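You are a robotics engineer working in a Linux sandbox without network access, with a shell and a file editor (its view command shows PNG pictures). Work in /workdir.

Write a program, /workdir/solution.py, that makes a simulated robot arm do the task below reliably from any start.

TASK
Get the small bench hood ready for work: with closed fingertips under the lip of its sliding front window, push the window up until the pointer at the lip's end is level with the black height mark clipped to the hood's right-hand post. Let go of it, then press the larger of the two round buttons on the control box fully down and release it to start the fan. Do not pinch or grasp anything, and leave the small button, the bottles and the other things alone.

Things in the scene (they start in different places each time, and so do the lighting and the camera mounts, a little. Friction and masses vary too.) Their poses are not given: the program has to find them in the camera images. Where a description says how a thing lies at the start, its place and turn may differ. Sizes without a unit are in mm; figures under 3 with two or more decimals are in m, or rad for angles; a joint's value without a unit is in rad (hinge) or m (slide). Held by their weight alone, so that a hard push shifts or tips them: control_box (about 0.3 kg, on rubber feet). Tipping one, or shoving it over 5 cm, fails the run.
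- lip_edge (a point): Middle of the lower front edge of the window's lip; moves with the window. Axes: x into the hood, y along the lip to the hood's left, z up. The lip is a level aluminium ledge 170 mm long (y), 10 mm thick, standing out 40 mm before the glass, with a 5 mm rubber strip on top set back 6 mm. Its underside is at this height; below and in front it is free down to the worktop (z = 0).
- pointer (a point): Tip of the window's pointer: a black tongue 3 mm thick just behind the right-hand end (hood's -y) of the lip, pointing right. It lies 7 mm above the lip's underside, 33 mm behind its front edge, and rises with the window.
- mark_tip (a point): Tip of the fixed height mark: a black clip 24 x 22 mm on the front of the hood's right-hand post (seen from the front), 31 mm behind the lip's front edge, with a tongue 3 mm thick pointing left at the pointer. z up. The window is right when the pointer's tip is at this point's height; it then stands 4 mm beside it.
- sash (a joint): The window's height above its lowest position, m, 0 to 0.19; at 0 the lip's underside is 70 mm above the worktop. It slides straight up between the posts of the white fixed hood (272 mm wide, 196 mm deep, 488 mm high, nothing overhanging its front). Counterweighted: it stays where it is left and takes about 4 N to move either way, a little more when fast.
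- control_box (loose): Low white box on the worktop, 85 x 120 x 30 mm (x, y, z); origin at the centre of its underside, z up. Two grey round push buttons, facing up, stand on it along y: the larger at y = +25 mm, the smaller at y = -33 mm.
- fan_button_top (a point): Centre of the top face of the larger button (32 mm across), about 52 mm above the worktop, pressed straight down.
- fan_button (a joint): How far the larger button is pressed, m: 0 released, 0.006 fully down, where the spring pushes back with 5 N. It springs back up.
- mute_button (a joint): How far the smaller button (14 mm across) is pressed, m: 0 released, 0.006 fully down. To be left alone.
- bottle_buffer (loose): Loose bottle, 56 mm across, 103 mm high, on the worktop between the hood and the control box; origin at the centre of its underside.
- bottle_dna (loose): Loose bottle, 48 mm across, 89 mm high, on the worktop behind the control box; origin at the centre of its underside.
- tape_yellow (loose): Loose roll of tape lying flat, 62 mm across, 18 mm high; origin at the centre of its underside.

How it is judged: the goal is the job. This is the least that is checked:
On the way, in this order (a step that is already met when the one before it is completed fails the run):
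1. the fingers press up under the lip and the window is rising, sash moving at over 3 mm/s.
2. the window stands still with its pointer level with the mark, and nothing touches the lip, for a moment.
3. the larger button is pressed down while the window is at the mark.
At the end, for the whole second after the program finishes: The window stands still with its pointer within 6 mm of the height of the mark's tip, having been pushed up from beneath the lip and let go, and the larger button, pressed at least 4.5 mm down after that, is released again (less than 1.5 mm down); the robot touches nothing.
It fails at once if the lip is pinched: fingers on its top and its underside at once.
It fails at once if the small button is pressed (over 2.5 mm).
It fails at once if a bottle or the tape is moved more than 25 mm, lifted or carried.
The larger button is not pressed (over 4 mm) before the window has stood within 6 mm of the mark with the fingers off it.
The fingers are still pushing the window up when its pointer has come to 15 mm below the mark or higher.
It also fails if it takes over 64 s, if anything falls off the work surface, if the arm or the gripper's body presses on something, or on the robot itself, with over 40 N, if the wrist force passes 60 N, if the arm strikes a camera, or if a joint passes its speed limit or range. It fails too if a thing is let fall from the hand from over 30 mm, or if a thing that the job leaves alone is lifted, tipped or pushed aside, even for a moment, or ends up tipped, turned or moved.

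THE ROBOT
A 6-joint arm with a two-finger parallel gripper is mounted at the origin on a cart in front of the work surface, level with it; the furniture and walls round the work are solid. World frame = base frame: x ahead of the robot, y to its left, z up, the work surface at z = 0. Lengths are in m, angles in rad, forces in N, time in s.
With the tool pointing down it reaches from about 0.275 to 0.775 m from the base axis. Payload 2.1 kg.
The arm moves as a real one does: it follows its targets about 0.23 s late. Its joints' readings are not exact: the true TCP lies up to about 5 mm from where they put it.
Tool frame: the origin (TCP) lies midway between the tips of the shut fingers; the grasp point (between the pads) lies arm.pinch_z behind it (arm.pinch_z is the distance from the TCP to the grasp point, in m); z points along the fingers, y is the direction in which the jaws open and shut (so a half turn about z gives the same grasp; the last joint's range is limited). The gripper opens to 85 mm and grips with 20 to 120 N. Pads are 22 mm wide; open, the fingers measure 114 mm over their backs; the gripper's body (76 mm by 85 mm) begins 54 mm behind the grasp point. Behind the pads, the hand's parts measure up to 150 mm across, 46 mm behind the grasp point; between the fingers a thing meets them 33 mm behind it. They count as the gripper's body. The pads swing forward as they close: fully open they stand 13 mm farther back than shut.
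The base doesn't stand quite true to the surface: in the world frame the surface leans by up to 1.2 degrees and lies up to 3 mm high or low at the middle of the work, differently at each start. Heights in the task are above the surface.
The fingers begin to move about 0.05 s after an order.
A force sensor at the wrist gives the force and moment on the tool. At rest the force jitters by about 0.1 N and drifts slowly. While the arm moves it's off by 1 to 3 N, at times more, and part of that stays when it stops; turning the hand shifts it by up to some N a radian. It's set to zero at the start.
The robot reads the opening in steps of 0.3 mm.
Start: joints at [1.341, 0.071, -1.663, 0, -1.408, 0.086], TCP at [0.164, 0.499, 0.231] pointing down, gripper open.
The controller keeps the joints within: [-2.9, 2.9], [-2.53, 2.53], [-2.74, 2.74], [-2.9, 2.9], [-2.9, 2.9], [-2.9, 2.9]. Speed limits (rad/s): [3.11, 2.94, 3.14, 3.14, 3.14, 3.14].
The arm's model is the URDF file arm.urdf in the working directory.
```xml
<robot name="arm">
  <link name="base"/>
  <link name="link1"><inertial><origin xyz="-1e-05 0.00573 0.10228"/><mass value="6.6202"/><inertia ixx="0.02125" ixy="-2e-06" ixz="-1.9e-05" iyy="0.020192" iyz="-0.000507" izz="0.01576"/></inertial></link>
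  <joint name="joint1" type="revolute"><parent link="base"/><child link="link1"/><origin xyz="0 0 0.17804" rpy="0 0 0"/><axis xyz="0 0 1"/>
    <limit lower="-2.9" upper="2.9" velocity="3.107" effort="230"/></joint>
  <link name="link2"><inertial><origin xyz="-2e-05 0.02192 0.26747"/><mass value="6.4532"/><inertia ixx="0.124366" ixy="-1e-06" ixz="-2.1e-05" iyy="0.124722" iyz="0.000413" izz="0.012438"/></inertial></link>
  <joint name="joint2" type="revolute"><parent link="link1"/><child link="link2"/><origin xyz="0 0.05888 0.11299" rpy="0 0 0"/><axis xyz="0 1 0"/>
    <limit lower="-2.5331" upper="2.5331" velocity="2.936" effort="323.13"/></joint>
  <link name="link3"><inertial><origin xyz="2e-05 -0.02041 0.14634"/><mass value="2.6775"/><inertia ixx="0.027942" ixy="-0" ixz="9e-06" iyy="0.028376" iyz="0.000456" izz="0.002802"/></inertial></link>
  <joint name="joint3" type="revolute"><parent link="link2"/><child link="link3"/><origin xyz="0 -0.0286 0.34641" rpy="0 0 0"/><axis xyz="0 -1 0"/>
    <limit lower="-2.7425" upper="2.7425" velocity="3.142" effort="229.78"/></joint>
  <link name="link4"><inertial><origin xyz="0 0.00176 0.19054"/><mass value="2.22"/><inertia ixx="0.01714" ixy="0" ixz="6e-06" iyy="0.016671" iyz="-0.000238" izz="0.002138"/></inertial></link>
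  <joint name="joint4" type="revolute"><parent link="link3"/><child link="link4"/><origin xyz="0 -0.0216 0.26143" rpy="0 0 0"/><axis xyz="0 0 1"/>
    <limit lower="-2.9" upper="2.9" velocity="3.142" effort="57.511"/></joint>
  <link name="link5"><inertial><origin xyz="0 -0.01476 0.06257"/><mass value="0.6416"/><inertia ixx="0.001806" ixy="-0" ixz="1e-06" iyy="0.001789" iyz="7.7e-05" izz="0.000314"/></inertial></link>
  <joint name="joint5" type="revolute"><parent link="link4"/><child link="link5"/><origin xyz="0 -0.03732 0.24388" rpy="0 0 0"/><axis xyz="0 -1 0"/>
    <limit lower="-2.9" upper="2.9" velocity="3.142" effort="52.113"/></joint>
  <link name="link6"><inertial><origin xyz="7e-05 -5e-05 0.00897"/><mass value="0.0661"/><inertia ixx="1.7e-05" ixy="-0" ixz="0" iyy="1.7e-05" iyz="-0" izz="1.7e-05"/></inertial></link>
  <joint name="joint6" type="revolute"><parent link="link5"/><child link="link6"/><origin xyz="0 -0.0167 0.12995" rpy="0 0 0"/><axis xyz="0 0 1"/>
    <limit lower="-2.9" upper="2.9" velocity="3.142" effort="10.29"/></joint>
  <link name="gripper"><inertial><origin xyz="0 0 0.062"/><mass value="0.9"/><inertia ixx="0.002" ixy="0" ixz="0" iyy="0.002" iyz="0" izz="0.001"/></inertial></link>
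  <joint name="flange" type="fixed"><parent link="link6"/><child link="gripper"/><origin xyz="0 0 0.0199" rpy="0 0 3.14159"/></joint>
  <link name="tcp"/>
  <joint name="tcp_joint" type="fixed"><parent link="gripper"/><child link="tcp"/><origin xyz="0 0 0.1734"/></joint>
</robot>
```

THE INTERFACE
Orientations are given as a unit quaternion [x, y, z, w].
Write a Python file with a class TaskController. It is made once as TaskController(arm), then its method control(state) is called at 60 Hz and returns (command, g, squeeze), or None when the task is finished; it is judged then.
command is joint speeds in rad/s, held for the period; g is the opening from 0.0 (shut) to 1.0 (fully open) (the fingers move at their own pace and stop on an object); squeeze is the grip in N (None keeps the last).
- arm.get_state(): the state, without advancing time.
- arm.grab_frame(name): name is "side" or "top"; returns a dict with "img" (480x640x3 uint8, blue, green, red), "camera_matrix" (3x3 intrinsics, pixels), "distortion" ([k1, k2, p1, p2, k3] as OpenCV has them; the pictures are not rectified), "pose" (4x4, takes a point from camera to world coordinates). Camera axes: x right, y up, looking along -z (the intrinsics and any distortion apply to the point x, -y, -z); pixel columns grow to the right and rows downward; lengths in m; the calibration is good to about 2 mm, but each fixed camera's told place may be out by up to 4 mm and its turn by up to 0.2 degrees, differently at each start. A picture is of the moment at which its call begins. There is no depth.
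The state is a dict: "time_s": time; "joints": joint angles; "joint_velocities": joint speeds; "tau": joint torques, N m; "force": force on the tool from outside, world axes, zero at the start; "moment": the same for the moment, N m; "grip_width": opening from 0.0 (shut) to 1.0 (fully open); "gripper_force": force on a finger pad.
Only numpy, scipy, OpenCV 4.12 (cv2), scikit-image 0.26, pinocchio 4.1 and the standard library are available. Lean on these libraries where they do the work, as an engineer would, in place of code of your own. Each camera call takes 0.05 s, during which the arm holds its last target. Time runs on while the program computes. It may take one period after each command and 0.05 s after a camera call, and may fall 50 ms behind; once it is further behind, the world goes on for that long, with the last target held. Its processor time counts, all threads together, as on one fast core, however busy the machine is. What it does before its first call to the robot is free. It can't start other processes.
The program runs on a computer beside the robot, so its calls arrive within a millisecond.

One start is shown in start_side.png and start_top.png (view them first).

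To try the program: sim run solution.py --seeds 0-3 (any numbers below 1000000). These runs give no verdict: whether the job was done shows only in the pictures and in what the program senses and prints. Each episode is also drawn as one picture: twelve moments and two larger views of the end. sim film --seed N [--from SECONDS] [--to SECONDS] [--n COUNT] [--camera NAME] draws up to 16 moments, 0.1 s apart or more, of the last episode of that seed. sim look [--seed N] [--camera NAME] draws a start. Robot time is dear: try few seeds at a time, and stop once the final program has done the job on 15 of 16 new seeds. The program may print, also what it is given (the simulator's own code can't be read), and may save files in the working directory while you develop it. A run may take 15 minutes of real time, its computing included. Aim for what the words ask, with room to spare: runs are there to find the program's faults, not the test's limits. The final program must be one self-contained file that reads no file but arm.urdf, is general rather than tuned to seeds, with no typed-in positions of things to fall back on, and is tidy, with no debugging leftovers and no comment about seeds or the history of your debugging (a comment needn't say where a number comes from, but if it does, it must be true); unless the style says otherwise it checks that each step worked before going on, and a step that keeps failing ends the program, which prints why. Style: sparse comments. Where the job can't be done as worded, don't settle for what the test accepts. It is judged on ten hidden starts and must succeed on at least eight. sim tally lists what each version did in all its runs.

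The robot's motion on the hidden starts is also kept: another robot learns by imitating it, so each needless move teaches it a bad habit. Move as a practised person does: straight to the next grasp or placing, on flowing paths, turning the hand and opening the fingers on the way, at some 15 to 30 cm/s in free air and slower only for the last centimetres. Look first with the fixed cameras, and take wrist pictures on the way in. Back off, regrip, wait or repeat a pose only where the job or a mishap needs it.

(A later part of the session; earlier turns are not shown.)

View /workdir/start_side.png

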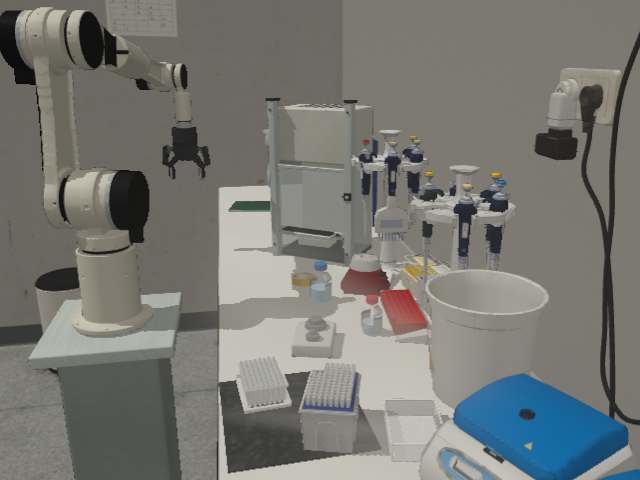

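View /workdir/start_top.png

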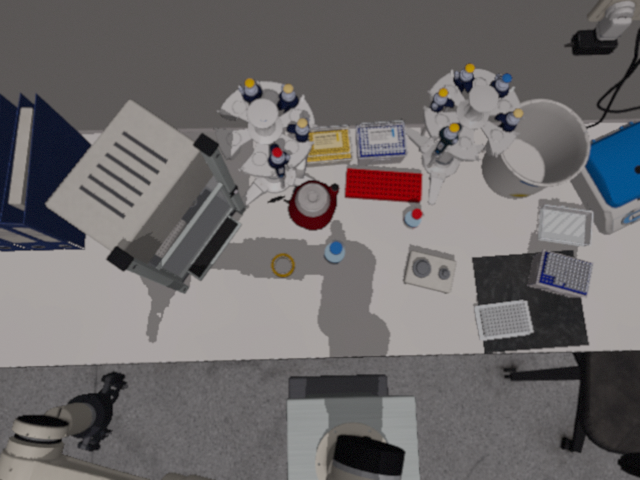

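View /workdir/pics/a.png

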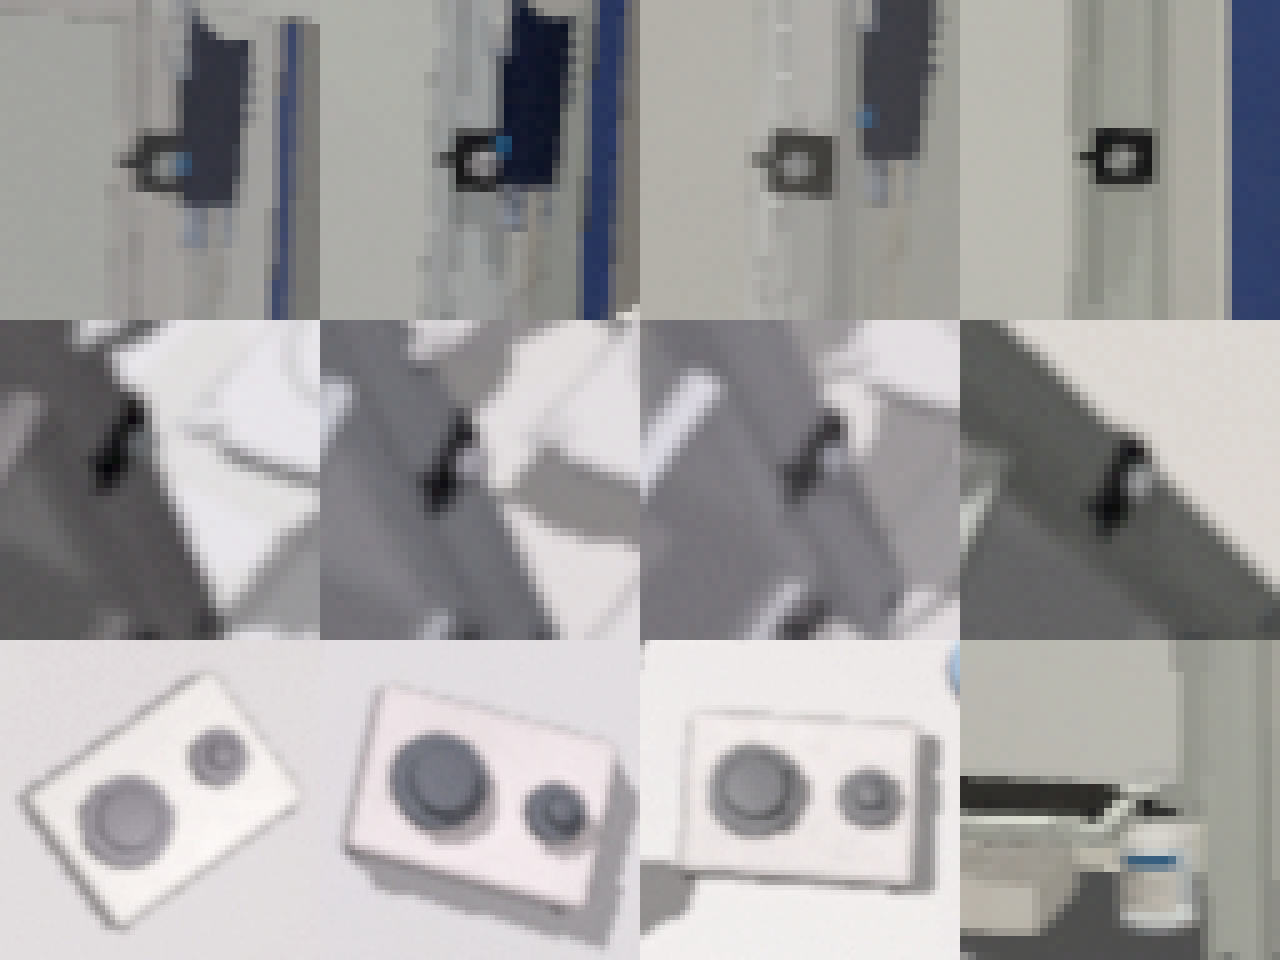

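```bash
cd /workdir; cat > dev/calib.py <<'E'
import cv2,pickle,numpy as np,itertools
from scipy.spatial.transform import Rotation as Ro
from scipy.optimize import least_squares
from scipy.ndimage import map_coordinates
class V:
    def __init__(s,f):
        s.img=f['img'];s.g=cv2.GaussianBlur(f['img'].max(2).astype(np.float32),(0,0),.6);s.K=f['camera_matrix'];s.d=f['distortion'];s.R=f['pose'][:3,:3]*[1,-1,-1];s.o=f['pose'][:3,3]
    def pr(s,P):
        c=(P-s.o)@s.R;n=c[...,:2]/c[...,2:];n=n*(1+s.d[0]*(n**2).sum(-1,keepdims=True));return n*s.K[0,0]+s.K[:2,2]
    def up(s,px,z):
        n=cv2.undistortPoints(np.float64(px).reshape(-1,1,2),s.K,s.d)[:,0];r=np.c_[n,np.ones(len(n))]@s.R.T;return s.o+r*((z-s.o[2])/r[:,2:])
D=[pickle.load(open(f'data/s{i}.pkl','rb')) for i in range(16)]
VS=[(V(d['side'][0]),V(d['top'][0])) for d in D]
capT=[(127,168,219,58),(551,201,616,68),(1079,180,1165,70),(1611,199,1683,76),(109,451,197,336),(626,478,707,362),(1104,439,1186,325),(1552,505,1641,382),(43,805,115,674),(638,711,707,591),(1101,718,1184,604),(1518,788,1619,673),(97,984,186,874),(553,1041,639,920),(1114,1000,1182,877),(1603,1045,1694,929)]
capS=[(71,47,186,49),(310,30,429,31),(592,53,704,55),(859,40,981,46),(1157,46,1273,53),(1399,47,1518,49),(1693,44,1813,48),(1918,47,2030,52),(-6,482,109,484),(351,496,475,501),(634,495,738,505),(836,500,941,505),(1160,501,1274,506),(1379,503,1489,505),(1702,491,1828,497),(1918,508,2036,510)]
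def tri(vs,pxs):
    return least_squares(lambda P:np.concatenate([v.pr(P)-p for v,p in zip(vs,pxs)]),[.5,.3,.4]).x
X=[]
for i,(s,t) in enumerate(VS):
    a=np.reshape(capT[i],(2,2))-[490*(i%4),280*(i//4)-90];b=(np.reshape(capS[i],(2,2))-[270*(i%8),450*(i//8)])/1.5+[230,70]
    L,R=[tri((s,t),(b[k],a[k])) for k in (0,1)];d=L-R;yaw=np.arctan2(-d[0],d[1]);m=(L+R)/2
    X.append([*(m[:2]-.05*np.array([np.cos(yaw),np.sin(yaw)])),0,yaw,0,0,.015,0,0,0,0])
    print(i,m.round(3),np.linalg.norm(d).round(4),np.degrees(yaw).round(1))
X=np.array(X)
S=np.array(list(itertools.product([-1,1],repeat=3)))
G=np.array([.05,.122,.485,.02,.016,.003,.014,.08])
def parts(x,g):
    R=Ro.from_euler('ZYX',x[3:6]).as_matrix()
    B=[np.array([g[0],k*g[1],g[2]])+S*g[3:6] for k in(1,-1)]+[np.array([.006+g[6],0,.0825+x[6]])+S*[g[6],g[7],.0025]]
    return np.array(B)@R.T+x[:3]
def edges(v,c,rng,coarse):
    h=cv2.convexHull(np.float32(c),returnPoints=False)[:,0];E=[];P=[];N=[]
    for a,b in zip(h,np.roll(h,-1)):
        d=c[b]-c[a];l=np.linalg.norm(d)
        if l<1.5: continue
        n=np.array([d[1],-d[0]])/l
        for u in (np.arange(int(l/1.5))+.5)/int(l/1.5): E.append((a,b));P.append(c[a]+u*d);N.append(n)
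    P=np.array(P);N=np.array(N);sm=lambda Q:map_coordinates(v.g,[Q[...,1],Q[...,0]],order=1)
    if coarse:
        sh=np.mgrid[-10:10.1:.5,-10:10.1:.5].reshape(2,-1).T[:,None];df=np.log(sm(P+N+sh)+10)-np.log(sm(P-N+sh)+10);P=P+sh[np.tanh(df*2).mean(1).argmax()]
    ts=np.arange(-rng,rng+.01,.05)[:,None,None];gr=sm(P+N*(ts+.6))-sm(P+N*(ts-.6));w=np.clip(gr-.7*gr.max(0),0,None)+1e-9
    return np.array(E),P+N*((w*ts[:,:,0]).sum(0)/w.sum(0))[:,None]
def res(x,g,vs,M):
    B=parts(x,g);r=[]
    for k,v in enumerate(vs):
        C=v.pr(B)+x[7+2*k:9+2*k]
        for j in range(3):
            E,P=M[k][j];a=C[j][E[:,0]];d=C[j][E[:,1]]-a;e=P-a;r.append((e[:,0]*d[:,1]-e[:,1]*d[:,0])/np.linalg.norm(d,axis=1))
    return np.concatenate(r+[[x[2]/.005,x[4]/.012,x[5]/.012],x[7:]/1.2])
for it in range(5):
    MM=[[[edges(v,c,1.5,it<2) for c in v.pr(parts(x,G))+x[7+2*k:9+2*k]] for k,v in enumerate(vs)] for x,vs in zip(X,VS)]
    f=lambda p:np.concatenate([res(x,p[:8],vs,M) for x,vs,M in zip(p[8:].reshape(16,-1),VS,MM)])
    r=least_squares(f,np.r_[G,X.ravel()],loss='soft_l1',f_scale=.7,x_scale='jac',max_nfev=8);G=r.x[:8];X=r.x[8:].reshape(16,-1);print((G*1000).round(1),r.fun.std())
np.set_printoptions(suppress=True,linewidth=150);print(X.round(4));np.save('data/X.npy',X)
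L=[]
for x,(s,t) in zip(X,VS):
    R=Ro.from_euler('ZYX',x[3:6]).as_matrix();z,y=np.mgrid[.29:.06:-.0005,-.06:-.15:-.0005]
    px=np.float32(s.pr(np.stack([y*0+.031,y,z],-1)@R.T+x[:3])+x[7:9]);L.append(cv2.remap(s.img,px,None,cv2.INTER_CUBIC))
cv2.imwrite('pics/a.png',np.vstack([np.hstack(L[:8]),np.hstack(L[8:])]))
E
time python3 dev/calib.py
```

View /workdir/pics/a.png

```text
0 [0.539 0.342 0.488] 0.2484 52.9
1 [0.496 0.462 0.479] 0.2512 66.3
2 [0.511 0.384 0.492] 0.2452 53.2
3 [0.48  0.328 0.475] 0.2502 60.9
4 [0.558 0.359 0.485] 0.2489 53.7
5 [0.485 0.321 0.49 ] 0.2483 56.7
6 [0.544 0.344 0.486] 0.2502 58.1
7 [0.435 0.383 0.488] 0.2497 55.8
8 [0.429 0.492 0.479] 0.2504 64.1
9 [0.572 0.34  0.483] 0.2502 63.5
10 [0.56  0.337 0.489] 0.2425 54.2
11 [0.426 0.457 0.481] 0.2501 52.7
12 [0.56  0.399 0.48 ] 0.2526 55.6
13 [0.485 0.446 0.487] 0.2515 56.4
14 [0.558 0.351 0.478] 0.2488 64.6
15 [0.466 0.316 0.482] 0.2526 54.0
[ 49.8 123.2 485.   19.6  15.4   2.7  14.8  79.7] 1.1180996624925847
[ 49.7 124.7 484.7  18.8  14.3   3.2  15.5  78.9] 0.5448443046087287
[ 50.  124.7 484.4  18.6  14.3   3.7  15.6  78.8] 0.24760288712590323
[ 49.9 124.7 484.3  18.6  14.2   3.8  15.6  78.8] 0.2333144731986661
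[ 49.9 124.7 484.3  18.6  14.2   3.8  15.6  78.8] 0.2350380874210008
[[ 0.5054  0.3056  0.005   0.9225 -0.0055  0.0094  0.0065 -0.4054  0.3121 -0.0044 -0.9412]
 [ 0.4657  0.4166 -0.001   1.1572  0.007   0.0164  0.0245  2.1245  0.5427 -0.0583  0.3126]
 [ 0.487   0.3524  0.0052  0.9422 -0.0137  0.0054  0.0275 -1.736  -0.5655 -0.2054 -0.1656]
 [ 0.4629  0.2838 -0.0042  1.0668 -0.0085 -0.0148  0.0283  0.6721  1.4787 -0.0708  0.3348]
 [ 0.5221  0.3194 -0.0023  0.9371  0.0121  0.0096  0.0373  0.0842 -1.5384 -0.0117  0.3419]
 [ 0.4588  0.2886 -0.0016  0.9894 -0.0125  0.0109  0.0197 -1.2617 -2.6532 -0.3331  0.0076]
 [ 0.5103  0.3016  0.0045  1.0155  0.0066  0.0122  0.0179  0.8777  0.0971  0.1422  0.3129]
 [ 0.4121  0.3494  0.003   0.978  -0.019  -0.0002  0.0011 -0.9015 -0.1177 -0.0459 -0.5801]
 [ 0.4013  0.4438 -0.0006  1.116   0.0061  0.007   0.0054  0.9233  1.0119  0.055   0.2726]
 [ 0.5438  0.2947 -0.0009  1.1138  0.0129  0.0118  0.0192 -2.7841  0.0522  0.2836 -0.8128]
 [ 0.5274  0.3015  0.0025  0.9566  0.0005  0.0187  0.035  -0.6726 -1.2801  0.1154 -0.2466]
 [ 0.3995  0.4133 -0.0061  0.9272  0.0027 -0.0098  0.0036  0.0505 -1.1845 -0.2751  0.9176]
 [ 0.5357  0.3537 -0.0017  0.9641  0.0008 -0.0146  0.0315 -1.56    0.5958  0.0438 -0.7229]
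 [ 0.4501  0.4066  0.003   0.9851  0.0038  0.0136  0.0288 -0.1863 -0.4399  0.1587 -0.9287]
 [ 0.5385  0.3013 -0.0025  1.1383  0.0053 -0.0096  0.0386 -0.1114  0.8755  0.1289 -0.2023]
 [ 0.4358  0.2817  0.      0.9319 -0.0126  0.0089  0.0034  0.3139  0.7964 -0.2397  0.1536]]

real	0m13.376s
user	0m31.231s
sys	0m0.324s
```

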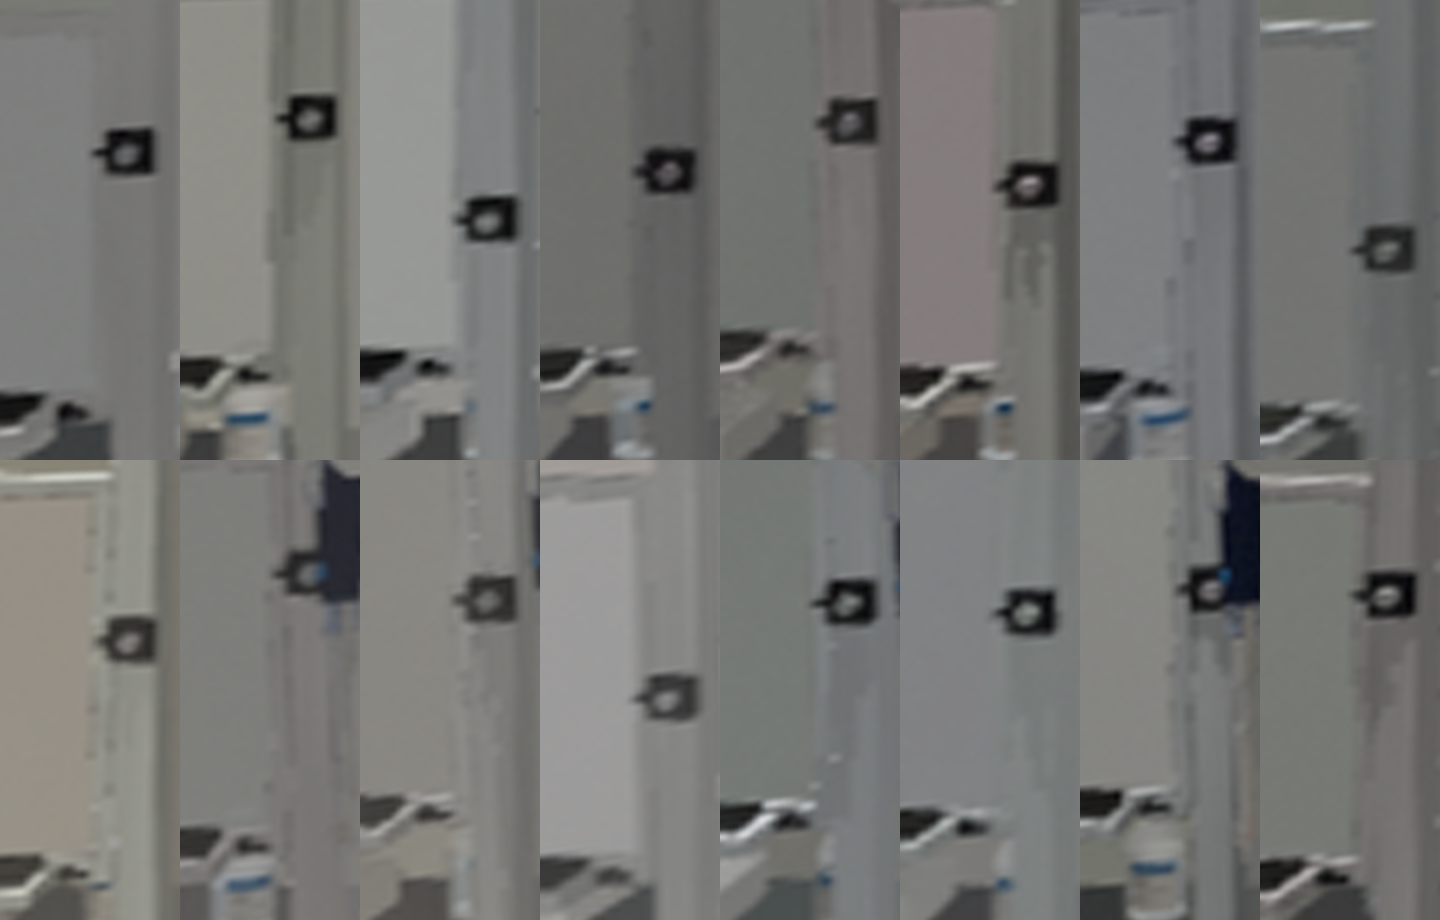

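```bash
cd /workdir; cat > solution.py <<'E'
"""Push the hood's window up to its height mark, then press the fan button."""
import itertools

import cv2
import numpy as np
import pinocchio as pin
from scipy.interpolate import BSpline
from scipy.optimize import least_squares
from scipy.spatial.transform import Rotation
from skimage.feature import peak_local_max

cv2.setNumThreads(1)

DT = 1 / 60
UP = np.array([0.0, 0.0, 1.0])


def cuboid(x, y, z):
    return np.array(list(itertools.product(x, y, z)))


# Hood frame: the axes of lip_edge, origin on the worktop beneath it. Window at sash = 0.
LIP_Z = 0.070
POINTER_Z = 0.077
SASH_MAX = 0.19
STRIP = cuboid((0.006, 0.037), (-0.079, 0.079), (0.080, 0.085))
POST_CAPS = [cuboid((0.031, 0.069), (y - 0.0143, y + 0.0143), (0.4805, 0.488))
             for y in (0.1247, -0.1247)]
MARK_X = 0.031
MARK_PARTS = [(cuboid((0.028, 0.034), (-0.137, -0.113), (-0.011, 0.011)), 0.0),
              (cuboid((0.028, 0.034), (-0.113, -0.107), (-0.0015, 0.0015)), 0.0),
              (cuboid((0.022, 0.028), (-0.1295, -0.1205), (-0.0045, 0.0045)), 1.0)]

BUTTON_Z = 0.052
BUTTON_SPACING = 0.058
COLLAR_Z = 0.038
COLLAR_RADII = (0.023, 0.0145)
BOTTLE_HEIGHT = 0.103

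FINGER_HALF_WIDTH = 0.011
PUSH_DEPTH = 0.020
PUSH_Y = 0.020  # a little left of centre, so the hand doesn't hide the pointer's end
UNDER_GAP = 0.015

FREE_SPEED = 0.28
NEAR_SPEED = 0.10
TOUCH_SPEED = 0.045
PRESS_SPEED = 0.016
JOINT_SPEED = 1.4
ACCEL = 0.6
BUMP_FORCE = 22.0
PRESS_FORCE = 8.5


class StepFailed(Exception):
    pass


class View:
    """One calibrated picture."""

    def __init__(self, frame):
        self.img = frame["img"]
        self.grey = cv2.GaussianBlur(self.img.max(axis=2).astype(np.float32), (0, 0), 0.6)
        self.K = np.asarray(frame["camera_matrix"], float)
        self.dist = np.asarray(frame["distortion"], float)
        pose = np.asarray(frame["pose"])
        self.R, self.origin = pose[:3, :3] * [1, -1, -1], pose[:3, 3]

    def project(self, points):
        local = (points.reshape(-1, 3) - self.origin) @ self.R
        px = cv2.projectPoints(local, np.zeros(3), np.zeros(3), self.K, self.dist)[0]
        return px.reshape(points.shape[:-1] + (2,))

    def on_plane(self, px, z):
        rays = cv2.undistortPoints(np.float64(px).reshape(-1, 1, 2), self.K, self.dist)[:, 0]
        rays = np.c_[rays, np.ones(len(rays))] @ self.R.T
        return self.origin + rays * (z - self.origin[2]) / rays[:, 2:]

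    def edge_score(self, corners, shifts, keep=None):
        """How well a dark part's outline fits the picture at each pixel shift, -1 to 1."""
        hull = cv2.convexHull(np.float32(corners))[:, 0]
        points, normals = [], []
        for a, b in zip(hull, np.roll(hull, -1, axis=0)):
            length = np.linalg.norm(b - a)
            for u in np.arange(length % 1 / 2 + 0.5, length - 0.49):
                points.append(a + (b - a) * u / length)
                normals.append([(b - a)[1] / length, (a - b)[0] / length])
        points, normals = np.array(points), 0.8 * np.array(normals)
        if keep is not None:
            points, normals = points[keep(points)], normals[keep(points)]
        outer = sample(self.grey, points + normals + shifts[:, None])
        inner = sample(self.grey, points - normals + shifts[:, None])
        return np.tanh(3 * (outer - inner) / (outer + inner + 60)).mean(axis=1)

    def find_part(self, corners, radius):
        """Pixel centre and score of a dark part within radius of its expected corners."""
        best = np.zeros(2)
        for span, step in ((radius, 1.0), (0.8, 0.1)):
            steps = np.arange(-span, span + step / 2, step)
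            shifts = best + np.stack(np.meshgrid(steps, steps), -1).reshape(-1, 2)
            scores = self.edge_score(corners, shifts)
            best = shifts[scores.argmax()]
        return corners.mean(axis=0) + best, scores.max()


def sample(image, px):
    return cv2.remap(image, np.float32(px), None, cv2.INTER_LINEAR,
                     borderMode=cv2.BORDER_REPLICATE)


def peak_centre(values, scores):
    """Centroid of the top of the highest peak."""
    weights = np.clip(scores - 0.8 * scores.max(), 1e-12, None)
    weights[np.abs(values - values[scores.argmax()]) > 0.01] = 0
    return np.average(values, weights=weights)


class Hood:
    """Pose of the hood, fitted to its black post caps and rubber strip in both pictures."""

    def __init__(self, position, yaw, sash):
        self.set_params(np.r_[position, yaw, 0, 0, sash, np.zeros(4)])
        self.score = 0.0

    def set_params(self, params):
        self.params = params
        self.origin, self.yaw, self.sash = params[:3], params[3], params[6]
        self.R = Rotation.from_euler("ZYX", params[3:6]).as_matrix()
        self.camera_error = {"side": params[7:9], "top": params[9:11]}

    def to_world(self, points):
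        return np.asarray(points) @ self.R.T + self.origin

    def pixels(self, view, name, points):
        return view.project(self.to_world(points)) + self.camera_error[name]

    def fit(self, views):
        def parts():
            return np.array(POST_CAPS + [STRIP + self.sash * UP])

        def residuals(params, seen):
            self.set_params(params)
            centres = [self.pixels(v, n, parts().mean(axis=1)) for n, v in views.items()]
            priors = np.r_[params[2] / 0.004, params[4:6] / 0.012, params[7:] / 1.2]
            return np.r_[(np.vstack(centres) - seen).ravel() / 0.3, priors]

        for radius in (12, 2):
            seen, scores = zip(*[v.find_part(corners, radius) for n, v in views.items()
                                 for corners in self.pixels(v, n, parts())])
            result = least_squares(residuals, self.params, args=(np.array(seen),), loss="soft_l1",
                                   f_scale=3, x_scale="jac", ftol=1e-3, max_nfev=12)
            self.set_params(result.x)
        self.score = np.mean(scores)

    def read_sash(self, side, low, high):
        """Window height and match score, from the right-hand end of the rubber strip."""
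        heights = np.arange(low, high, 0.00025)
        middle = heights.mean() * UP
        corners = self.pixels(side, "side", STRIP + middle)
        anchor = np.array([0.02, -0.04, 0.0825])
        cut = self.pixels(side, "side", anchor + middle)
        shifts = self.pixels(side, "side", anchor + np.outer(heights, UP)) - cut
        scores = side.edge_score(corners, shifts, keep=lambda px: px[:, 0] > cut[0])
        return peak_centre(heights, scores), scores.max()

    def mark_scores(self, view, name, heights, margin, width):
        """Correlation with a drawing of the clip at heights 1 mm apart; margin, width in mm."""
        def face(ys, zs):
            y, z = np.meshgrid(-0.001 * ys, zs)
            return self.pixels(view, name, np.stack([np.full_like(y, MARK_X), y, z], -1))

        zoom, middle = 8, heights.mean()
        patch = face(np.arange(104, 104 + width), middle + 0.001 * np.arange(-margin, margin + 1))
        corner = patch.mean(axis=(0, 1)) - 20
        drawing = np.ones((40 * zoom, 40 * zoom), np.float32)
        for part, shade in MARK_PARTS:
            outline = (self.pixels(view, name, part + middle * UP) - corner) * zoom
            cv2.fillConvexPoly(drawing, cv2.convexHull(np.int32(outline.round())), shade)
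        template = sample(cv2.GaussianBlur(drawing, (0, 0), 0.8 * zoom), (patch - corner) * zoom)
        zs = heights[0] + 0.001 * np.arange(-margin, len(heights) + margin)
        post = sample(view.grey, face(np.arange(103, 105 + width), zs))
        post = np.minimum(post, np.median(post))
        scores = cv2.matchTemplate(post, template, cv2.TM_CCOEFF_NORMED)
        contrast = cv2.matchTemplate(post, template, cv2.TM_CCOEFF) / (template.var() * template.size)
        return (scores * np.clip(contrast / (0.2 * post.max()), 0, 1)).max(axis=1)

    def read_mark(self, views):
        """The sash value at which the pointer is level with the mark."""
        heights = POINTER_Z + np.arange(self.sash + 0.035, SASH_MAX + 0.01, 0.001)
        top = self.mark_scores(views["top"], "top", heights, 40, 30)
        # Things on the bench can hide the clip's right part, or all of it, from the side.
        for width in (36, 22, 14):
            side = self.mark_scores(views["side"], "side", heights, 18, width)
            if side.max() > 0.85 and top[side.argmax()] > 0.3:
                return peak_centre(heights, side) - POINTER_Z
        if top.max() < 0.6:
            raise StepFailed("the height mark can't be seen")
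        return peak_centre(heights, top) - POINTER_Z


def strip_candidates(top):
    """Pixel centres and headings of dark bars the size of the lip's rubber strip."""
    found = []
    for level in range(20, 125, 7):
        mask = cv2.morphologyEx(np.uint8(top.grey < level), cv2.MORPH_OPEN, np.ones((3, 3)))
        for contour in cv2.findContours(mask, cv2.RETR_LIST, cv2.CHAIN_APPROX_SIMPLE)[0]:
            if not 300 < cv2.contourArea(contour) < 2000:
                continue
            outline = np.float32(top.on_plane(contour, STRIP[:, 2].max())[:, :2] * 1000)
            centre, (a, b), angle = cv2.minAreaRect(outline)
            px = np.array(cv2.minAreaRect(contour)[0])
            if (140 < max(a, b) < 180 and 20 < min(a, b) < 42
                    and cv2.contourArea(outline) > 0.75 * a * b
                    and all(np.linalg.norm(px - other) > 1.5 for other in found)):
                found.append(px)
                yaw = np.radians(angle + (90 if a > b else 0))
                faces_robot = np.dot(centre, [np.cos(yaw), np.sin(yaw)]) > 0
                yield px, yaw if faces_robot else yaw - np.pi


def find_hood(views):
    for px, yaw in strip_candidates(views["top"]):
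        guesses, scores = [], []
        for sash in np.arange(-0.015, 0.1, 0.003):
            centre = STRIP.mean(axis=0) + sash * UP
            position = views["top"].on_plane(px, centre[2])[0]
            hood = Hood(position - Rotation.from_euler("z", yaw).apply(centre), yaw, sash)
            corners = hood.pixels(views["side"], "side", STRIP + sash * UP)
            guesses.append(hood)
            scores.append(views["side"].edge_score(corners, np.zeros((1, 2)))[0])
        hood = guesses[np.argmax(scores)]
        hood.fit(views)
        if hood.score > 0.25:
            return hood
    raise StepFailed("the hood can't be found")


def find_button(top):
    """Top of the fan button and the box's turn, from the buttons' two grey collars."""
    cell = 0.002
    x, y = np.mgrid[0.24:0.8:cell, -0.6:0.6:cell]
    grid = np.stack([x, y, np.full_like(x, COLLAR_Z)], -1)
    to_camera = top.R.T @ np.c_[[0, cell, 0], [cell, 0, 0], grid[0, 0] - top.origin]
    px = cv2.initUndistortRectifyMap(top.K, top.dist, np.linalg.inv(to_camera), np.eye(3),
                                     x.shape[::-1], cv2.CV_32FC2)[0]
    plan = sample(top.grey, px)

    def disc_scores(radius):
        n = round((radius + 0.006) / cell)
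        template = np.clip(np.hypot(*np.mgrid[-n:n + 1, -n:n + 1]) - radius / cell, -1, 1)
        return cv2.matchTemplate(np.pad(plan, n, "edge"), np.float32(template),
                                 cv2.TM_CCOEFF_NORMED)

    large, small = map(disc_scores, COLLAR_RADII)
    turns = np.radians(np.arange(-180, 180, 2))
    ring = np.c_[-np.cos(turns), np.sin(turns)][None] * BUTTON_SPACING / cell
    small = cv2.dilate(small, np.ones((3, 3)))
    best, found = 0.65, None
    for i, j in peak_local_max(large, min_distance=5, threshold_abs=best):
        around = sample(small, ring + [j, i])[0]
        score = min(large[i, j], around.max())
        if score > best:
            best, found = score, (np.r_[grid[i, j, :2], BUTTON_Z], turns[around.argmax()])
    if found is None:
        raise StepFailed("the control box can't be found")
    return found


def find_bottle_caps(top):
    """Blue discs that may be the cap of the tall bottle."""
    mask = cv2.inRange(cv2.cvtColor(top.img, cv2.COLOR_BGR2HSV), (95, 90, 60), (112, 255, 255))
    _, _, stats, centres = cv2.connectedComponentsWithStats(mask)
    return [top.on_plane(px, BOTTLE_HEIGHT)[0]
            for px, area in zip(centres, stats[:, cv2.CC_STAT_AREA]) if 50 < area < 500]


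def tool_rotation(heading, pitch):
    """Fingers along heading and pitch below level, with the jaws' direction level."""
    return Rotation.from_euler("ZY", [heading, np.pi / 2 + pitch]).as_matrix()


def push_attitude(hood, caps):
    """The flattest, squarest hand attitude that keeps hand and wrist clear of the bottle."""
    tip = hood.to_world([PUSH_DEPTH, PUSH_Y, LIP_Z + hood.sash - UNDER_GAP - 0.02])
    back = np.arange(0.07, 0.33, 0.01)
    girth = np.interp(back, [0.07, 0.12, 0.18, 0.26, 0.32], [0.065, 0.06, 0.042, 0.042, 0.075])

    def cost(attitude):
        turn, pitch = attitude
        axis = tip - np.outer(back, tool_rotation(hood.yaw + turn, pitch)[:, 2])
        gaps = [(np.linalg.norm(axis - cap + drop * UP, axis=1) - girth - radius).min()
                for cap in caps for drop, radius in ((0.01, 0.018), (0.05, 0.032))]
        return pitch + 0.7 * abs(turn) + 50 * max(0.0, 0.025 - min(gaps, default=1.0))

    turn, pitch = min(itertools.product(np.radians(np.arange(-12, 13, 3)),
                                        np.radians(np.arange(20, 41, 2))), key=cost)
    return hood.yaw + turn, pitch


class Kinematics:
    def __init__(self):
        self.model = pin.buildModelFromUrdf("arm.urdf")
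        self.data = self.model.createData()
        self.tcp = self.model.getFrameId("tcp")

    def pose(self, q):
        pin.framesForwardKinematics(self.model, self.data, np.asarray(q))
        return self.data.oMf[self.tcp].copy()

    def position(self, q):
        return self.pose(q).translation.copy()

    def try_solve(self, position, rotation, q):
        goal = pin.SE3(rotation, position)
        for _ in range(60):
            error = pin.log6(self.pose(q).actInv(goal)).vector
            if np.linalg.norm(error) < 1e-5:
                q = (q + np.pi) % (2 * np.pi) - np.pi
                return q if np.all(np.abs(q) < self.model.upperPositionLimit - 0.04) else None
            J = pin.computeFrameJacobian(self.model, self.data, q, self.tcp)
            step = J.T @ np.linalg.solve(J @ J.T + 1e-5 * np.eye(6), error)
            q = q + step * min(1.0, 0.3 / np.abs(step).max())
        return None

    def line(self, positions, q):
        """Joints for each position, with the hand turned as at q."""
        rotation, joints = self.pose(q).rotation.copy(), []
        for position in positions:
            q = self.try_solve(position, rotation, q)
            if q is None:
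                raise StepFailed(f"{np.round(position, 3)} is out of reach")
            joints.append(q)
        return joints

    def nearest(self, position, rotation, q):
        """Of both wrist branches and both half turns of the hand, the solution closest to q."""
        bearing = np.arctan2(position[1], position[0])
        found = [self.try_solve(position, rotation * [flip, flip, 1], np.r_[bearing, 0.2, -2, wrist])
                 for flip in (1, -1) for wrist in ([0, -1, 0], [1, 1, 0], [-1, 1, 0])]
        found = [s for s in found if s is not None]
        if not found:
            raise StepFailed(f"{np.round(position, 3)} is out of reach")
        return min(found, key=lambda s: np.linalg.norm(s - q))


class Path:
    """A smooth joint path along control points, and how far the arm has got on it."""

    def __init__(self, kin, controls, speed_at):
        degree = min(3, len(controls) - 1)
        spans = len(controls) - degree
        knots = np.pad(np.arange(spans + 1.0), degree, "edge")
        self.spline = BSpline(knots, np.array(controls), degree)
        self.u = np.linspace(0, spans, 30 * spans + 1)
        joints = self.spline(self.u)
        self.points = np.array([kin.position(q) for q in joints])
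        # Joint travel counts as distance wherever it is what limits the speed.
        steps = np.maximum(np.linalg.norm(np.diff(self.points, axis=0), axis=1),
                           np.abs(np.diff(joints, axis=0)).max(axis=1) * FREE_SPEED / JOINT_SPEED)
        self.arc = np.r_[0, np.cumsum(steps)]
        self.limits = np.array([speed_at(p) for p in self.points])
        for i in reversed(range(len(steps))):
            self.limits[i] = min(self.limits[i], np.sqrt(self.limits[i + 1] ** 2 + ACCEL * steps[i]))
        self.done, self.speed, self.end = 0.0, 0.0, self.arc[-1]

    def arc_at_height(self, z):
        """Distance along the path at which its final rise passes z."""
        lowest = self.points[:, 2].argmin()
        return np.interp(z, self.points[lowest:, 2], self.arc[lowest:])

    def advance(self):
        self.speed = min(self.speed + ACCEL * DT, np.interp(self.done, self.arc, self.limits),
                         np.sqrt(ACCEL * (self.end - self.done)))
        self.done = min(self.done + self.speed * DT, self.end)
        return self.spline(np.interp(self.done, self.arc, self.u))


def plan_push(kin, q, hood, goal, heading, pitch):
    """One path in front of the hood, under the lip and up; also the TCP height at sash = 0."""
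    touch_z = LIP_Z - PUSH_DEPTH * np.tan(pitch) - FINGER_HALF_WIDTH / np.cos(pitch)
    low = touch_z + hood.sash - UNDER_GAP
    way_in = [(-0.09, low + 0.05), (-0.04, low + 0.003), (-0.01, low), (PUSH_DEPTH - 0.008, low),
              (PUSH_DEPTH, low)]
    way_up = [(PUSH_DEPTH, z) for z in np.linspace(low + 0.008, touch_z + goal + 0.025, 9)]
    points = hood.to_world([(x, PUSH_Y, z) for x, z in way_in + way_up])
    under = points[len(way_in) - 1]
    joints = kin.line(points, kin.nearest(points[0], tool_rotation(heading, pitch), q))
    # The base and elbow lead, so the fingers swing up only once they are past the left post.
    swing = q + (joints[0] - q) * [0.55, 0.3, 0.55, 0.35, 0.35, 0.45]

    def speed_at(p):
        if np.linalg.norm(p - under) < UNDER_GAP + 0.006:
            return TOUCH_SPEED
        return NEAR_SPEED if np.linalg.norm((p - under)[:2]) < 0.035 else FREE_SPEED

    return Path(kin, [q, swing] + joints, speed_at), hood.to_world([PUSH_DEPTH, PUSH_Y, touch_z])[2]


def plan_press(kin, q, hood, button, turn):
    """One path off the lip, over the bottles and straight down through the button."""
    start = kin.position(q)
    off_lip = start + np.array([(-0.008, 0, -0.006), (-0.035, 0, -0.006), (-0.08, 0, 0.005)]) @ hood.R.T
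    down = button + np.outer([0.14, 0.07, 0.035, 0.015, 0.0, -0.025], UP)
    leave = kin.line(off_lip, q)
    arrive = kin.line(down, kin.nearest(down[0], tool_rotation(turn, np.pi / 2), leave[-1]))
    midway = (off_lip[-1] + down[0]) / 2
    midway[2] = max(midway[2], BOTTLE_HEIGHT + 0.09)
    between = kin.shift((leave[-1] + arrive[0]) / 2, midway)

    def speed_at(p):
        if p[2] < button[2] + 0.012:
            return PRESS_SPEED
        return NEAR_SPEED if np.linalg.norm(p - start) < 0.02 else FREE_SPEED

    return Path(kin, [q] + leave + [between] + arrive, speed_at)


class TaskController:
    def __init__(self, arm):
        self.arm = arm
        self.kin = Kinematics()
        self.state = self.target = None
        self.script = self.run()

    def control(self, state):
        self.state = state
        if self.target is None:
            self.target = np.array(state["joints"], float)
        try:
            q = next(self.script)
        except StopIteration:
            return None
        except StepFailed as failure:
            print(f"Stopped: {failure}.")
            return None
        command = np.clip((q - self.target) / DT, -2.0, 2.0)
        self.target = self.target + command * DT
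        return command, 0.0, 40.0

    def run(self):
        hood, goal, (button, turn), caps = self.survey()
        yield from self.raise_window(hood, goal, caps)
        path = plan_press(self.kin, self.target, hood, button, turn)
        yield from self.follow(path, until=0.012)
        error = self.measure_sash(hood, goal)[0] - goal
        if abs(error) > 0.006:
            yield from self.follow(path, stop=0.06)
            raise StepFailed(f"the window stands {error * 1000:+.1f} mm from the mark")
        yield from self.press_button(path, button)
        print(f"Done: pointer {error * 1000:+.1f} mm from the mark, fan button pressed and released.")

    def survey(self):
        for tries_left in (2, 1, 0):
            views = {name: View(self.arm.grab_frame(name)) for name in ("side", "top")}
            try:
                hood = find_hood(views)
                return (hood, hood.read_mark(views), find_button(views["top"]),
                        find_bottle_caps(views["top"]))
            except StepFailed:
                if not tries_left:
                    raise

    def measure_sash(self, hood, expected):
        """The window's height, and the TCP's height at the same moment."""
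        for _ in range(3):
            tcp_z = self.kin.position(self.arm.get_state()["joints"])[2]
            side = View(self.arm.grab_frame("side"))
            sash, score = hood.read_sash(side, expected - 0.025, expected + 0.025)
            if score > 0.2:
                return sash, tcp_z
        raise StepFailed("the window isn't where the fingers should have pushed it")

    def raise_window(self, hood, goal, caps):
        path, base_z = plan_push(self.kin, self.target, hood, goal, *push_attitude(hood, caps))
        # A picture on the way up ties the window's height to the fingers' and sets the stop.
        yield from self.follow(path, until=path.arc_at_height(base_z + goal - 0.018),
                               stop=path.arc_at_height(base_z + goal - 0.01))
        sash, tcp_z = self.measure_sash(hood, self.tcp()[2] - base_z)
        for _ in range(3):
            yield from self.follow(path, stop=path.arc_at_height(tcp_z + goal - sash))
            yield from self.settle()
            sash, tcp_z = self.measure_sash(hood, goal)
            if sash > goal - 0.002:
                return

    def press_button(self, path, button):
        yield from self.follow(path, until=path.arc[np.argmax(path.points[:, 2] < button[2] + 0.012)])
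        rest = self.state["force"][2]
        while (force := self.state["force"][2] - rest) < PRESS_FORCE:
            if path.done >= path.end:
                break
            if force > 2.0:
                path.limits[:] = 0.003
            yield path.advance()
        yield from self.settle()
        clear = np.r_[self.kin.position(self.target)[:2], self.tcp()[2] + 0.04]
        lift = [self.target] + self.kin.line([clear], self.target)
        yield from self.follow(Path(self.kin, lift, lambda p: FREE_SPEED), guarded=False)
        yield from self.settle()
        if force < PRESS_FORCE:
            raise StepFailed("the fingers didn't feel the fan button reach its stop")

    def follow(self, path, until=np.inf, stop=None, guarded=True):
        """Move along path, braking for stop; hand back at until without slowing."""
        if stop is not None:
            path.end = stop
        while path.done < min(until, path.end):
            if guarded and np.linalg.norm(self.state["force"]) > BUMP_FORCE:
                yield from self.yield_to_contact()
                raise StepFailed("the hand met an unexpected resistance")
            yield path.advance()

    def yield_to_contact(self):
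        """Bring the target, which runs ahead of the arm, back to where the arm is."""
        yield from np.linspace(self.target, self.state["joints"], 12)

    def settle(self):
        for _ in range(40):
            if np.linalg.norm(self.tcp() - self.kin.position(self.target)) < 0.0007:
                return
            yield self.target

    def tcp(self):
        return self.kin.position(self.state["joints"])
E
python3 - <<'E'
s=open('/workdir/solution.py').read()
s=s.replace('''    def nearest(self''','''    def shift(self, q, position):
        """Bring the TCP to position with the first three joints, leaving the wrist as it is."""
        result = least_squares(lambda arm: self.position(np.r_[arm, q[3:]]) - position, q[:3])
        return np.r_[result.x, q[3:]]

    def nearest(self''')
open('/workdir/solution.py','w').write(s)
E
cat > dev/off.py <<'E'
import sys,pickle,time,glob;sys.path.insert(0,'.')
from solution import *
np.set_printoptions(suppress=True,linewidth=200,precision=2)
X=np.load('data/X.npy');kin=Kinematics()
for i in sorted(int(f[6:-4]) for f in glob.glob('data/s*.pkl')):
    d=pickle.load(open(f'data/s{i}.pkl','rb'));t=[time.process_time()]
    v={n:View(d[n][0]) for n in('side','top')};h=find_hood(v);t+=[time.process_time()];g=h.read_mark(v);t+=[time.process_time()];b,tu=find_button(v['top']);c=find_bottle_caps(v['top']);t+=[time.process_time()]
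    H=POINTER_Z+np.arange(h.sash+.035,.2,.001);o=''
    for n,m,w in(('top',40,30),('side',18,36),('side',18,22),('side',18,14)):
        s=h.mark_scores(v[n],n,H,m,w);o+=' %+.1f(%.2f)'%((peak_centre(H,s)-POINTER_Z-g)*1e3,s.max())
    s,sc=h.read_sash(v['side'],h.sash-.02,h.sash+.02);a=push_attitude(h,c)
    p,bz=plan_push(kin,d['state']['joints'],h,g,*a);t+=[time.process_time()]
    print(i,'sc %.2f'%h.score,(h.params[:7]-X[i,:7]).round(4)*1e3 if i<16 else h.params[:4],'goal %.1f'%(g*1e3),o,'sash %+.1f(%.2f)'%((s-h.sash)*1e3,sc),b[:2],round(np.degrees(tu)),len(c),np.degrees([a[0]-h.yaw,a[1]]),np.diff(t))
E
OMP_NUM_THREADS=1 python3 dev/off.py
```

```text
0 sc 0.67 [ 1.8  0.7 -0.9 -0.6 -1.9 -0.3 -0.6] goal 136.6  -3.1(0.95) +0.0(0.93) -0.1(0.94) -0.1(0.99) sash +0.1(0.74) [ 0.49 -0.04] 12 2 [ 0. 20.] [0.08 0.01 0.02 0.02]
1 sc 0.67 [ 1.8 -0.1  0.4  0.2 -2.1 -0.1 -0. ] goal 153.9  -0.8(0.88) +0.0(0.95) -0.2(0.97) -0.2(0.99) sash +0.1(0.70) [ 0.46 -0.08] -10 2 [ 0. 20.] [0.08 0.01 0.01 0.02]
2 sc 0.66 [ 0.7  1.  -1.  -0.7 -1.7 -0.1 -0.7] goal 103.2  -1.3(0.95) +0.0(0.95) -0.3(0.94) -0.3(0.97) sash +0.4(0.77) [ 0.53 -0.02] -6 2 [ 0. 20.] [0.07 0.01 0.01 0.02]
3 sc 0.61 [ 0.8  0.8 -0.5 -0.9 -1.9 -0.1 -0.4] goal 127.4  -0.4(0.83) +0.0(0.95) -0.0(0.96) +0.0(0.99) sash +0.2(0.66) [ 0.51 -0.17] -8 2 [ 0. 20.] [0.07 0.01 0.01 0.02]
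4 sc 0.59 [ 0.9  0.4  1.7  0.9 -2.7  0.5  0.1] goal 152.3  -1.6(0.91) +0.0(0.93) -0.0(0.91) -0.2(0.96) sash +0.3(0.64) [ 0.49 -0.03] 6 2 [ 0. 20.] [0.07 0.01 0.01 0.02]
5 sc 0.66 [ 0.7 -0.1  2.1  1.  -2.5 -0.6 -0.1] goal 120.6  -0.9(0.74) +0.0(0.94) -0.0(0.95) -0.5(0.98) sash +0.5(0.71) [ 0.48 -0.14] -26 2 [ 0. 20.] [0.07 0.01 0.01 0.02]
6 sc 0.61 [ 2.4  0.5 -1.   0.4 -2.9 -0.9 -0.4] goal 142.7  +0.4(0.87) +0.0(0.96) +0.0(0.98) -0.0(0.99) sash -0.1(0.76) [ 0.52 -0.19] -10 2 [ 0. 20.] [0.07 0.01 0.01 0.02]
Traceback (most recent call last):
  File "/workdir/dev/off.py", line 12, in <module>
    p,bz=plan_push(kin,d['state']['joints'],h,g,*a);t+=[time.process_time()]
         ~~~~~~~~~^^^^^^^^^^^^^^^^^^^^^^^^^^^^^^^^^
  File "/workdir/solution.py", line 393, in plan_push
    joints = kin.line(points, kin.nearest(points[0], tool_rotation(heading, pitch), q))
                              ~~~~~~~~~~~^^^^^^^^^^^^^^^^^^^^^^^^^^^^^^^^^^^^^^^^^^^^^
  File "/workdir/solution.py", line 348, in nearest
    raise StepFailed(f"{np.round(position, 3)} is out of reach")
solution.StepFailed: [0.34 0.28 0.09] is out of reach
```

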